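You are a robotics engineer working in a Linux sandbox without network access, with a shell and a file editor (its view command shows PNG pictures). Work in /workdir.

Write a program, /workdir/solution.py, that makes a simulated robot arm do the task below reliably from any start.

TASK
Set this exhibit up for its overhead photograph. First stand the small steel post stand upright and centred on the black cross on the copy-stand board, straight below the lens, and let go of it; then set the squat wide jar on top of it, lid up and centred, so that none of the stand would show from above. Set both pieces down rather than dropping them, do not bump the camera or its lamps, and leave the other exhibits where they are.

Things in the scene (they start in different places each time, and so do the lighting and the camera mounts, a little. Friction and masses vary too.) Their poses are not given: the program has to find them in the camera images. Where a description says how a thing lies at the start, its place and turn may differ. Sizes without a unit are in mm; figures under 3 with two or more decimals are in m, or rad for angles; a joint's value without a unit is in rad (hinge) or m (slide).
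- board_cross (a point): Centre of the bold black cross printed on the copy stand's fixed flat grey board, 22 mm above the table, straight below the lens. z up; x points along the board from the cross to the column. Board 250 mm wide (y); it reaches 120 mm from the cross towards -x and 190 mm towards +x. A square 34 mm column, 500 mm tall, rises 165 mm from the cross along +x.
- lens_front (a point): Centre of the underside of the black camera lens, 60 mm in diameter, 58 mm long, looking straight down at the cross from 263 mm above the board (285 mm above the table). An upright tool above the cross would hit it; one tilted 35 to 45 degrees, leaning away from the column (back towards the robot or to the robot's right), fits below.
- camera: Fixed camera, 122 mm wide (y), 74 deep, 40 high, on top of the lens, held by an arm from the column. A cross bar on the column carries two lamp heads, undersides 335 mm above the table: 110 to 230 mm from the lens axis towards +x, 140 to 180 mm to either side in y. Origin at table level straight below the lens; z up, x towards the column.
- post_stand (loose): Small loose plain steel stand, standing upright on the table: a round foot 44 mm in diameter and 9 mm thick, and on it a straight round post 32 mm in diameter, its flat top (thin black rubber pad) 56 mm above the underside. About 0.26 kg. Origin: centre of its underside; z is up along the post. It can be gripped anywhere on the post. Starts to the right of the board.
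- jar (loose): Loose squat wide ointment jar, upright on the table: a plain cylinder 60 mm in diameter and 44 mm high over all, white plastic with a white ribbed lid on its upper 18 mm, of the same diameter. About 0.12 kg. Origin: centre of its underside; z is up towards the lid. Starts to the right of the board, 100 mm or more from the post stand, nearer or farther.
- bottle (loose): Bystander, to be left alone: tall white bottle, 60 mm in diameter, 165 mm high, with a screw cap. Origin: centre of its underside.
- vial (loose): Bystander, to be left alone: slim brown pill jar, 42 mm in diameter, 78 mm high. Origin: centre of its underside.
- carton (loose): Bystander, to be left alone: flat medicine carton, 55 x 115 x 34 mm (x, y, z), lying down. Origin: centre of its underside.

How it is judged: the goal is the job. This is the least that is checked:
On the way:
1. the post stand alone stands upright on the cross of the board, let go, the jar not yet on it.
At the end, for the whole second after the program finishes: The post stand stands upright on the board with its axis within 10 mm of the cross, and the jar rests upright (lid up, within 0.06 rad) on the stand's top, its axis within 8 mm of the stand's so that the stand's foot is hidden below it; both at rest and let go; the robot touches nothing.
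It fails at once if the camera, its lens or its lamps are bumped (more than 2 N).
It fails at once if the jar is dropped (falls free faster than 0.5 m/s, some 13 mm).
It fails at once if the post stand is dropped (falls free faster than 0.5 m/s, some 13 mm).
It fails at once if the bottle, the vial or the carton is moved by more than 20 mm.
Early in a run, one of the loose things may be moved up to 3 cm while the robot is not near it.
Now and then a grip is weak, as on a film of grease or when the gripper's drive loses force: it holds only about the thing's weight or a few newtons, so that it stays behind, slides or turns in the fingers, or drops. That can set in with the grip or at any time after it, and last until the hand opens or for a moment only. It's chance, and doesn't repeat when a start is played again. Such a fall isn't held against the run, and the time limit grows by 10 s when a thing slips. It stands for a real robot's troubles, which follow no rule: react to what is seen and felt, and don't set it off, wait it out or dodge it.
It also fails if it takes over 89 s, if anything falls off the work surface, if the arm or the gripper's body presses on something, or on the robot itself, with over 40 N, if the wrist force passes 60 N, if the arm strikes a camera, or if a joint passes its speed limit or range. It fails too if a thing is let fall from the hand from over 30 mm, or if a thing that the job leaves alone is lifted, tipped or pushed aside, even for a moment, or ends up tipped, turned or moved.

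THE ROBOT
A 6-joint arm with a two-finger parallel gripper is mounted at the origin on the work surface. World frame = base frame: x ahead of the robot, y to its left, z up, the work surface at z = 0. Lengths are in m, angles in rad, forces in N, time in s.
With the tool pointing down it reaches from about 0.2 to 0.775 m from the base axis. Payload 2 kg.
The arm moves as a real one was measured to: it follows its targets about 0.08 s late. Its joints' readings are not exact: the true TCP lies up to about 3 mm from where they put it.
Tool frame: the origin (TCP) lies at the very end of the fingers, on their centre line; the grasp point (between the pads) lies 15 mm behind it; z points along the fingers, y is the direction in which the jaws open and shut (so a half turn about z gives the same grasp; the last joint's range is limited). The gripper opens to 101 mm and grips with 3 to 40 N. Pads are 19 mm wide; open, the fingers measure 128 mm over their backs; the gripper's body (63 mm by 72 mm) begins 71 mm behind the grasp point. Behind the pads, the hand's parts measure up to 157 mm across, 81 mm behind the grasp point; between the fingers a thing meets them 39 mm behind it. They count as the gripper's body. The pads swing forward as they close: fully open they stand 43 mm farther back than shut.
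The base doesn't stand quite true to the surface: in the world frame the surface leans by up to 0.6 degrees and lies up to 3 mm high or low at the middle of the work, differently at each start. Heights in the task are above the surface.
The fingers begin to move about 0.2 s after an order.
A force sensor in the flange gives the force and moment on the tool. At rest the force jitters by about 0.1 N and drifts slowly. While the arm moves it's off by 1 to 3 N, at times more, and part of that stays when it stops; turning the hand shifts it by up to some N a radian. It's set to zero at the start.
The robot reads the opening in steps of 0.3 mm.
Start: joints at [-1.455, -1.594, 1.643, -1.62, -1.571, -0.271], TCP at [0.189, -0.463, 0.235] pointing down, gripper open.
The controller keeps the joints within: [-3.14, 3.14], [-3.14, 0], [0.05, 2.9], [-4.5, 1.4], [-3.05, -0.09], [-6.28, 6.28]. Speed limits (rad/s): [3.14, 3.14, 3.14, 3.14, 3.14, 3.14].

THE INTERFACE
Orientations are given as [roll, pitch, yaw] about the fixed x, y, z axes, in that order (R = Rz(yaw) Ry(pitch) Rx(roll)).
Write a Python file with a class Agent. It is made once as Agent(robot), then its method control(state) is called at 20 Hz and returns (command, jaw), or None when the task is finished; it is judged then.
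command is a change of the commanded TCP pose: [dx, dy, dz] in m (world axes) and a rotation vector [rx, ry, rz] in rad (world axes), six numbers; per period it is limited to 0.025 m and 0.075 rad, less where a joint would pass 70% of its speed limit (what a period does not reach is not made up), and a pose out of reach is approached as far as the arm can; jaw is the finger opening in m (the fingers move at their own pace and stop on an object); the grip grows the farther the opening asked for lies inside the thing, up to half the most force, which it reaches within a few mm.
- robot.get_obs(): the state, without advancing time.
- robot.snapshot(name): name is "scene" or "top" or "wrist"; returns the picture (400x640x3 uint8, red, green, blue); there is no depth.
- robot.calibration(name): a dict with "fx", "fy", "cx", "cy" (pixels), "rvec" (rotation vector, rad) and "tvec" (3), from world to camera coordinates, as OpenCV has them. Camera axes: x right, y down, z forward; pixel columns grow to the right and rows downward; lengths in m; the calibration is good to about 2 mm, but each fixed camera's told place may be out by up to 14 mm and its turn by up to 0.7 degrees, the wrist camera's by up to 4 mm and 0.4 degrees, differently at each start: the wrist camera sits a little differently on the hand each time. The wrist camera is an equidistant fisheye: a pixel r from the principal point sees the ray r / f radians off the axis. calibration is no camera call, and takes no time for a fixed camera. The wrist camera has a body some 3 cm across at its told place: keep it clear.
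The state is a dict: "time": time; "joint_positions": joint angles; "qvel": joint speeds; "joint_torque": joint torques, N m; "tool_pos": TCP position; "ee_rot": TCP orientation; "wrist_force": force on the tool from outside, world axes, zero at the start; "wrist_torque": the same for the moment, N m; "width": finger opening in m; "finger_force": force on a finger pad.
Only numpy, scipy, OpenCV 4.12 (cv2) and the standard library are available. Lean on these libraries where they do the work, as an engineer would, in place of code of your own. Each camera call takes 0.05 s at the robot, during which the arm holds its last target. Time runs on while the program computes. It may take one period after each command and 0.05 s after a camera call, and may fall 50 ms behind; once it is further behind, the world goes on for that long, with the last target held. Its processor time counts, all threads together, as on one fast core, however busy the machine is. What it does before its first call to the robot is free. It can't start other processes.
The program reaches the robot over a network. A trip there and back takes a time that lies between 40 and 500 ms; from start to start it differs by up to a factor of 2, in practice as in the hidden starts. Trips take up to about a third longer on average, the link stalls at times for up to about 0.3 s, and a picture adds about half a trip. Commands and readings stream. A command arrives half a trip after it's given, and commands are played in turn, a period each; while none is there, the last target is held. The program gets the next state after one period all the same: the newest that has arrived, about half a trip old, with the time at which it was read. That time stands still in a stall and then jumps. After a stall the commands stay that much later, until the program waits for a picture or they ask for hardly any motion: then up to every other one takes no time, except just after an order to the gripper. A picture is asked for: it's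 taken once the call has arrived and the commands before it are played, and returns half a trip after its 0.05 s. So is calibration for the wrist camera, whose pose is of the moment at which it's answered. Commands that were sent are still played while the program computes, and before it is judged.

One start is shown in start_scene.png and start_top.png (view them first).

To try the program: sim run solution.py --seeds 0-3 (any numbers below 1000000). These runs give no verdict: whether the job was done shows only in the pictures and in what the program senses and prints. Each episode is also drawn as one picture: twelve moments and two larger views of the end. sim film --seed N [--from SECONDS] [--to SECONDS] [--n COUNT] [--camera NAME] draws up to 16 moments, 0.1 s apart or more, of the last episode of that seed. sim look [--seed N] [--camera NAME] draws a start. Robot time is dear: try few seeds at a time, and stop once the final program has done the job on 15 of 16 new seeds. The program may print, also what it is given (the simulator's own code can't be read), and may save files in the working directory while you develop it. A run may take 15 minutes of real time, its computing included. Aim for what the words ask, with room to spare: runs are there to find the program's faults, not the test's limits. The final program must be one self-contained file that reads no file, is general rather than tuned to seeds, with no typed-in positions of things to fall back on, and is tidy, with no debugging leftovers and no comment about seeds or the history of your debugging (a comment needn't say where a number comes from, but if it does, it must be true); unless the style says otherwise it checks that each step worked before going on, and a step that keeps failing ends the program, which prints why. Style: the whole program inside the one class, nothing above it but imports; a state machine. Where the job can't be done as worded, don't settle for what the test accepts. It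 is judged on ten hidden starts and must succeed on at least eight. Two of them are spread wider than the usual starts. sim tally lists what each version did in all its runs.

View /workdir/start_scene.png

View /workdir/start_top.png

```bash
cd /workdir; ls -la; sim --help; sim run --help; sim look --help; sim film --help; nproc; python3 -V
```

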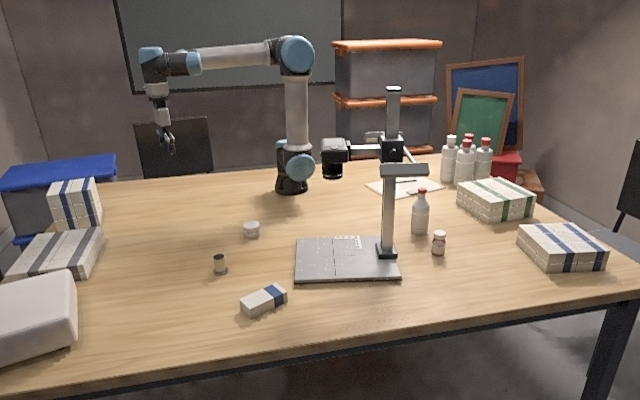

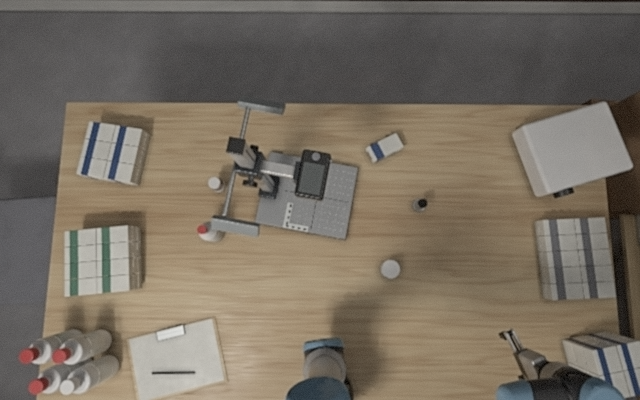

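```text
total 692
drwxr-xr-x  3 agent agent   4096 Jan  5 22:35 .
drwxr-xr-x 23 root  root    4096 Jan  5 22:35 ..
drwxr-xr-x  2 agent agent   4096 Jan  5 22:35 pics
-rw-r--r--  1 agent agent 344758 Jan  1  1970 start_scene.png
-rw-r--r--  1 agent agent 346286 Jan  1  1970 start_top.png
usage: sim [-h] {run,look,film,tally} ...

positional arguments:
  {run,look,film,tally}

options:
  -h, --help            show this help message and exit
usage: sim run [-h] [--seeds SEEDS] [--film] program

positional arguments:
  program

options:
  -h, --help     show this help message and exit
  --seeds SEEDS
  --film
usage: sim look [-h] [--seed SEED] [--camera CAMERA]

options:
  -h, --help       show this help message and exit
  --seed SEED
  --camera CAMERA
usage: sim film [-h] [--seed SEED] [--from START] [--to STOP] [--n N]
                [--camera CAMERA]

options:
  -h, --help       show this help message and exit
  --seed SEED
  --from START
  --to STOP
  --n N
  --camera CAMERA
4
Python 3.13.15
```

```bash
cd /workdir; for s in 0 1 2 3 4 5 6 7; do sim look --seed $s --camera top; done; sim look --seed 0 --camera wrist; sim look --seed 0; ls pics; sim tally
```

```text
picture: /workdir/pics/look_1.png
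picture: /workdir/pics/look_2.png
picture: /workdir/pics/look_3.png
picture: /workdir/pics/look_4.png
picture: /workdir/pics/look_5.png
picture: /workdir/pics/look_6.png
picture: /workdir/pics/look_7.png
picture: /workdir/pics/look_8.png
picture: /workdir/pics/look_9.png
picture: /workdir/pics/look_10.png
look_1.png
look_10.png
look_2.png
look_3.png
look_4.png
look_5.png
look_6.png
look_7.png
look_8.png
look_9.png
no runs yet
```

```bash
cd /workdir; cat > mont.py <<'E'
import sys,cv2,numpy as np
out,n=sys.argv[1],int(sys.argv[2]); im=[cv2.imread(f) for f in sys.argv[3:]]
while len(im)%n: im.append(im[0]*0)
cv2.imwrite(out,np.vstack([np.hstack(im[i:i+n]) for i in range(0,len(im),n)])); print(im[0].shape)
E
python3 mont.py m.png 3 pics/look_{1..9}.png
```

View /workdir/m.png

```text
(400, 640, 3)
```

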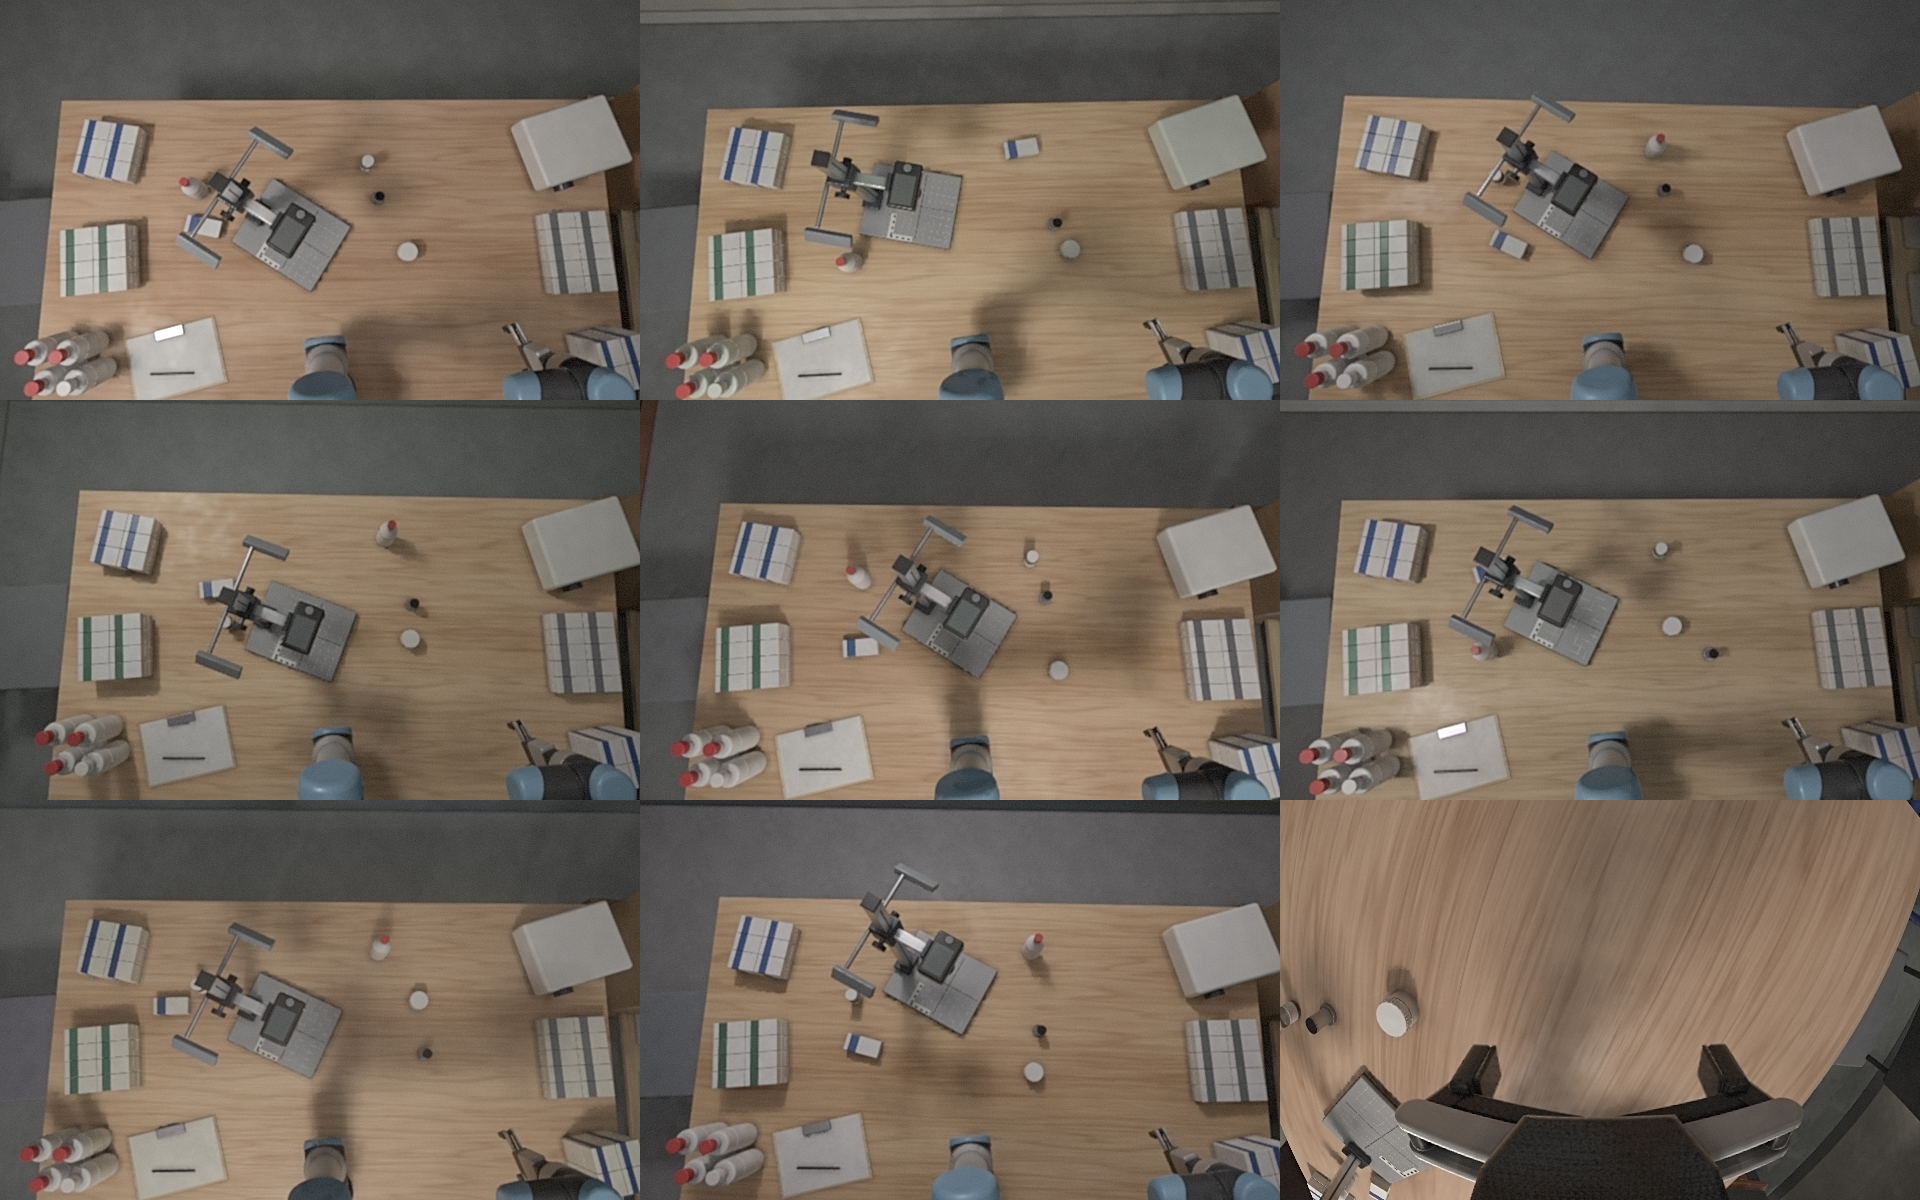

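```bash
cd /workdir; mkdir -p d; cat > p0.py <<'E'
import numpy as np, cv2, pickle, os, time
class Agent:
    def __init__(s, r): s.r=r; s.n=0
    def control(s, st):
        s.n+=1
        if s.n==1:
            print(st); D={'st':st}
            for c in ('top','scene','wrist'):
                t=s.r.get_obs()['time']
                D[c]=(s.r.snapshot(c), s.r.calibration(c)); print(c,D[c][1],t,s.r.get_obs()['time'])
            pickle.dump(D,open('d/p0_%d.pkl'%(int(D['top'][0].sum())%100000),'wb'))
        print(st['time'],st['width'],st['tool_pos'],st['finger_force'])
        if s.n>35: return None
        return np.zeros(6),0.0
E
sim run p0.py --seeds 0; ls d
```

```text
seed 0: ran (4.05 s)
  peaks (forces smoothed over 0.04 s; joint_speed as a share of its limit): {'wrist_N': 0.14, 'joint_speed': 0.0}
  printed:
    {'time': 0.0, 'joint_positions': array([-1.4553  , -1.5939  ,  1.6434  , -1.6203  , -1.5708  , -0.271308]), 'qvel': array([ 0.00075089, -0.00039092, -0.0017771 , -0.00027764, -0.00177353,
           -0.00015224]), 'joint_torque': array([-6.06689472e-02, -2.13136899e+01, -2.25149476e+01, -2.45012401e+00,
           -6.77429754e-03,  1.72372318e-02]), 'tool_pos': array([ 0.18861734, -0.46305166,  0.23499387]), 'ee_rot': array([ 3.14158813e+00, -2.55445470e-06, -1.18399200e+00]), 'wrist_force': array([0., 0., 0.]), 'wrist_torque': array([-8.06386705e-05, -1.13461186e-03,  6.86338511e-04]), 'finger_force': 0.0, 'width': 0.10082}
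    top {'fx': 387.31031642161315, 'fy': 387.31031642161315, 'cx': 322.2077336687488, 'cy': 202.88712370785822, 'rvec': array([ 2.13101284, -2.15958491,  0.1506805 ]), 'tvec': array([0.03579781, 0.61017906, 1.23849781])} 0.0 0.175
    scene {'fx': 413.58273273911914, 'fy': 413.58273273911914, 'cx': 325.3166196169367, 'cy': 205.13511295779088, 'rvec': array([ 1.63214471,  1.32521792, -0.83507616]), 'tvec': array([-0.16929021, -0.06041216,  1.85301179])} 0.175 0.4417
    wrist {'fx': 318.07335906553686, 'fy': 318.07335906553686, 'cx': 320.75533404413017, 'cy': 195.17289986265845, 'rvec': array([-0.57943044,  2.95126522,  0.5924817 ]), 'tvec': array([-0.00323764,  0.38363993,  0.6037638 ])} 0.4417 0.8333
    0.0 0.10082 [ 0.18861734 -0.46305166  0.23499387] 0.0
    0.875 0.10082 [ 0.18861734 -0.46305166  0.23499387] 0.0
    0.925 0.10082 [ 0.18861734 -0.46305166  0.23499387] 0.0
    0.9667 0.10082 [ 0.18861734 -0.46305166  0.23499387] 0.0
    1.0333 0.10082 [ 0.18861734 -0.46305166  0.23499387] 0.0
    1.0917 0.10082 [ 0.18861734 -0.46305166  0.23499387] 0.0
    1.1417 0.10082 [ 0.18861734 -0.46305166  0.23499387] 0.0
    1.1667 0.10082 [ 0.18861734 -0.46305166  0.23499387] 0.0
    1.2333 0.097128 [ 0.18861724 -0.4630508   0.23499965] 0.0
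    1.2833 0.09315200000000001 [ 0.18861734 -0.46305166  0.23499387] 0.0
    1.3417 0.08747200000000001 [ 0.18861734 -0.46305166  0.23499387] 0.0
    1.3667 0.084916 [ 0.18861734 -0.46305166  0.23499387] 0.0
    1.4417 0.07526000000000001 [ 0.18861734 -0.46305166  0.23499387] 0.0
    1.475 0.07043200000000001 [ 0.18861734 -0.46305166  0.23499387] 0.0
    1.5333 0.061628 [ 0.18861734 -0.46305166  0.23499387] 0.0
    1.5833 0.053108 [ 0.18861734 -0.46305166  0.23499387] 0.0
    1.6333 0.044304 [ 0.18861734 -0.46305166  0.23499387] 0.0
    1.6583 0.040044 [ 0.18861734 -0.46305166  0.23499387] 0.0
    1.7167 0.032376 [ 0.18861734 -0.46305166  0.23499387] 0.0
    1.7833 0.023856000000000002 [ 0.18861734 -0.46305166  0.23499387] 0.0
    1.8083 0.020732 [ 0.18861734 -0.46305166  0.23499387] 0.0
    1.8833 0.011076 [ 0.18861734 -0.46305166  0.23499387] 0.0
    1.9417 0.0036920000000000004 [ 0.18861734 -0.46305166  0.23499387] 0.0
    1.9667 0.0008520000000000001 [ 0.18861734 -0.46305166  0.23499387] 0.0
    2.0417 0.0 [ 0.18861734 -0.46305166  0.23499387] 0.0
    2.075 -0.0 [ 0.18861734 -0.46305166  0.23499387] 0.0
    2.1333 -0.0 [ 0.18861734 -0.46305166  0.23499387] 0.0
    2.1833 -0.0 [ 0.18861734 -0.46305166  0.23499387] 0.0
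    2.2417 -0.0 [ 0.18861734 -0.46305166  0.23499387] 0.0
    2.275 -0.0 [ 0.18861734 -0.46305166  0.23499387] 0.0
    2.3333 -0.0 [ 0.18861734 -0.46305166  0.23499387] 0.0
    2.3833 -0.0 [ 0.18861734 -0.46305166  0.23499387] 0.0
    2.425 -0.0 [ 0.18861734 -0.46305166  0.23499387] 0.0
    2.4667 -0.0 [ 0.18861734 -0.46305166  0.23499387] 0.0
    2.5417 -0.0 [ 0.18861734 -0.46305166  0.23499387] 0.0
    2.5833 -0.0 [ 0.18861734 -0.46305166  0.23499387] 0.0
seed 0 drawn, picture: /workdir/pics/film_1_0.png
1 run
p0_11345.pkl
```

```bash
cd /workdir; cat > a0.py <<'E'
import pickle,numpy as np,cv2
from scipy.spatial.transform import Rotation as Ro
np.set_printoptions(precision=4,suppress=True)
D=pickle.load(open('d/p0_11345.pkl','rb')); st=D['st']
Rt=Ro.from_euler('xyz',st['ee_rot']).as_matrix(); p=st['tool_pos']
for c in ('top','scene','wrist'):
    k=D[c][1]; R=Ro.from_rotvec(k['rvec']).as_matrix(); o=-R.T@k['tvec']; print(c,o,'\n',R.T)
print(Rt.T@(o-p)); print(Rt.T@R.T); print(Rt)
def fk(q,d,a):
    al=[np.pi/2,0,0,np.pi/2,-np.pi/2,0];T=np.eye(4)
    for i in range(6):
        c,s,ca,sa=np.cos(q[i]),np.sin(q[i]),np.cos(al[i]),np.sin(al[i])
        T=T@np.array([[c,-s*ca,s*sa,a[i]*c],[s,c*ca,-c*sa,a[i]*s],[0,sa,ca,d[i]],[0,0,0,1]])
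    return T
print(fk(st['joint_positions'],[.1625,0,0,.1333,.0997,.0996],[0,-.425,-.3922,0,0,0]))
cv2.imwrite('m.png',np.vstack([cv2.resize(D['top'][0][80:320,140:460],None,fx=4,fy=4,interpolation=cv2.INTER_CUBIC),cv2.resize(D['scene'][0][160:320,160:480],None,fx=4,fy=4,interpolation=cv2.INTER_CUBIC)])[...,::-1])
E
python3 a0.py
```

View /workdir/m.png

```text
top [0.4271 0.0246 1.3132] 
 [[-0.013  -0.9896  0.1431]
 [-0.9999  0.0135  0.0024]
 [-0.0043 -0.1431 -0.9897]]
scene [ 1.7055 -0.213   0.7156] 
 [[ 0.2149  0.4078 -0.8874]
 [ 0.9765 -0.0756  0.2017]
 [ 0.0151 -0.9099 -0.4144]]
wrist [ 0.2191 -0.5446  0.4089] 
 [[-0.9257 -0.3487 -0.1462]
 [-0.3781  0.854   0.3572]
 [ 0.0003  0.386  -0.9225]]
[ 0.087   0.0025 -0.1739]
[[ 0.001  -0.9225 -0.386 ]
 [ 1.      0.0008  0.0007]
 [-0.0003 -0.386   0.9225]]
[[ 0.3772 -0.9261 -0.    ]
 [-0.9261 -0.3772 -0.    ]
 [ 0.      0.     -1.    ]]
[[ 0.9261  0.3772  0.     -0.1879]
 [ 0.3772 -0.9261  0.      0.463 ]
 [ 0.     -0.     -1.      0.4684]
 [ 0.      0.      0.      1.    ]]
```

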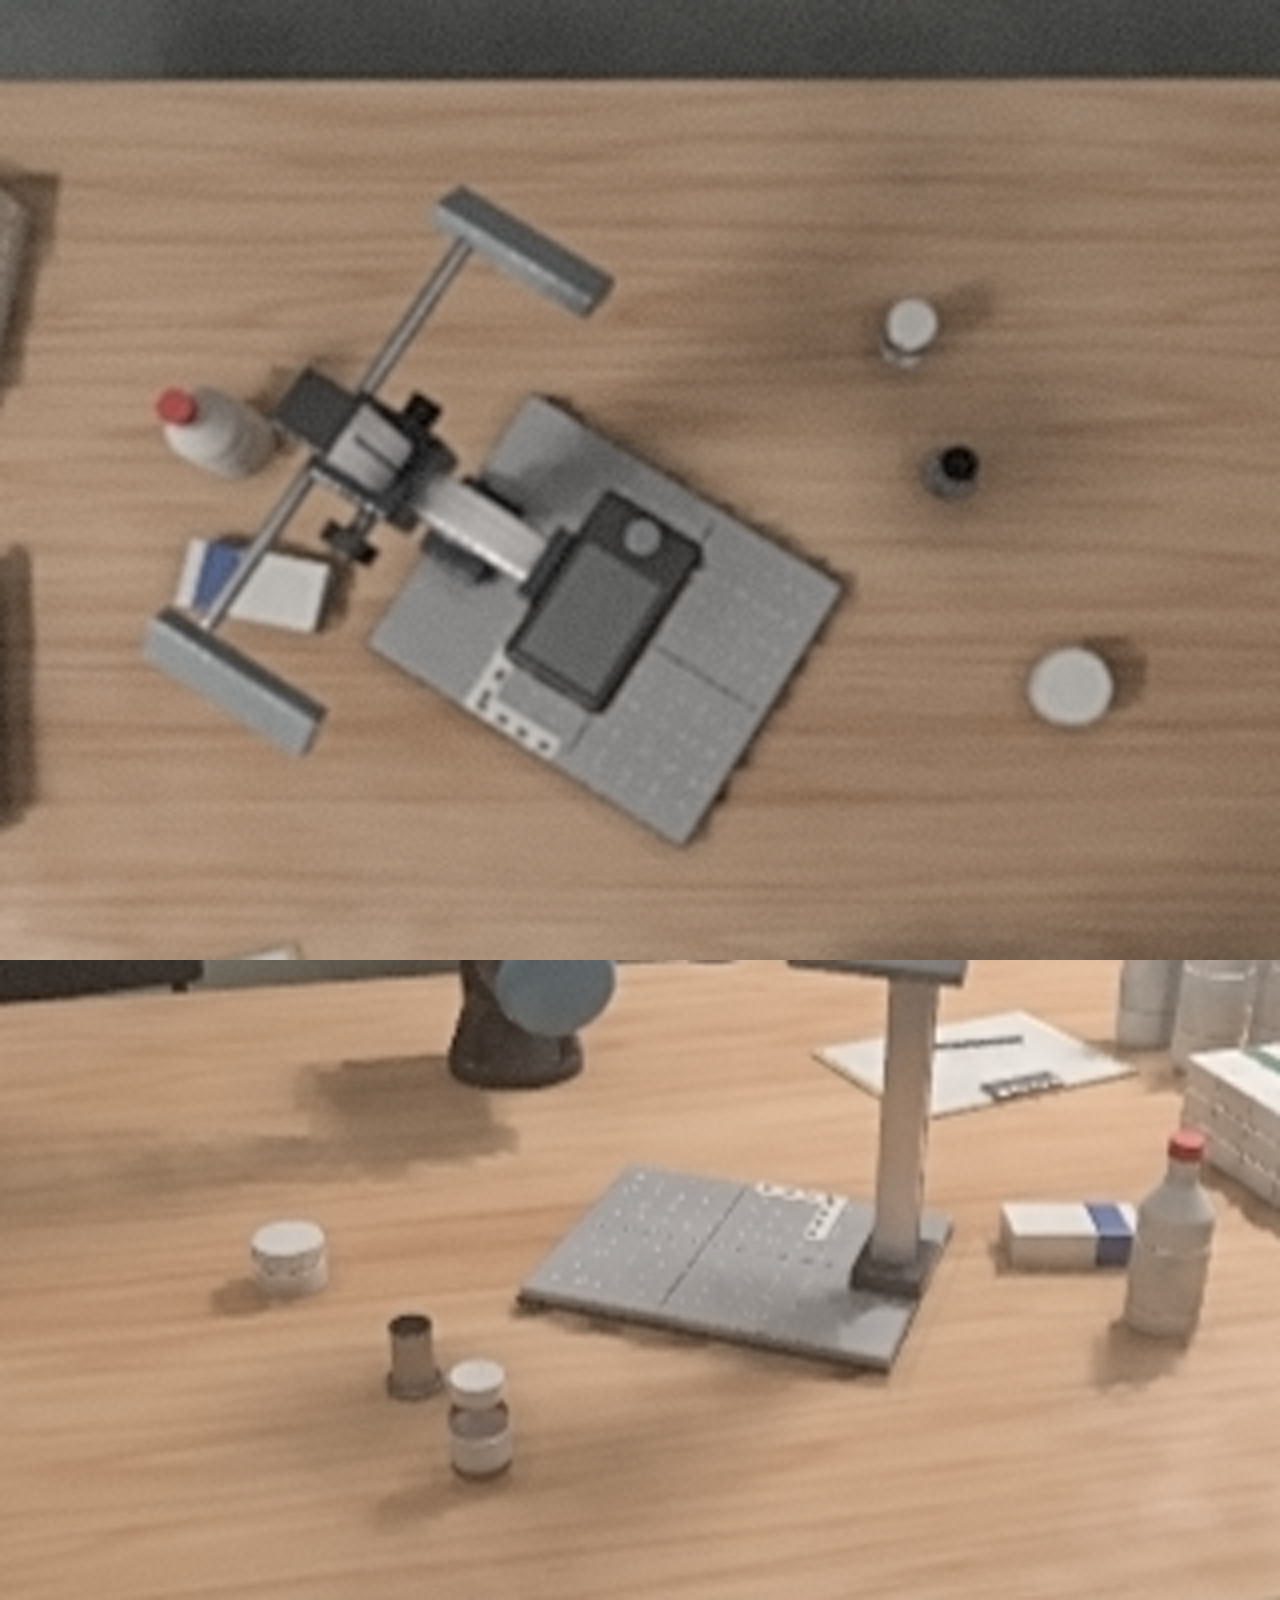

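```bash
cd /workdir; mkdir -p tops; for s in $(seq 0 47); do f=$(sim look --seed $s --camera top | awk '{print $2}'); mv $f tops/$s.png; done
python3 - <<'E'
import cv2,numpy as np
im=[cv2.imread(f'tops/{s}.png')[60:340,120:500] for s in range(8,38)]
cv2.imwrite('m.png',np.vstack([np.hstack(im[i:i+5]) for i in range(0,30,5)]))
E
```

View /workdir/m.png

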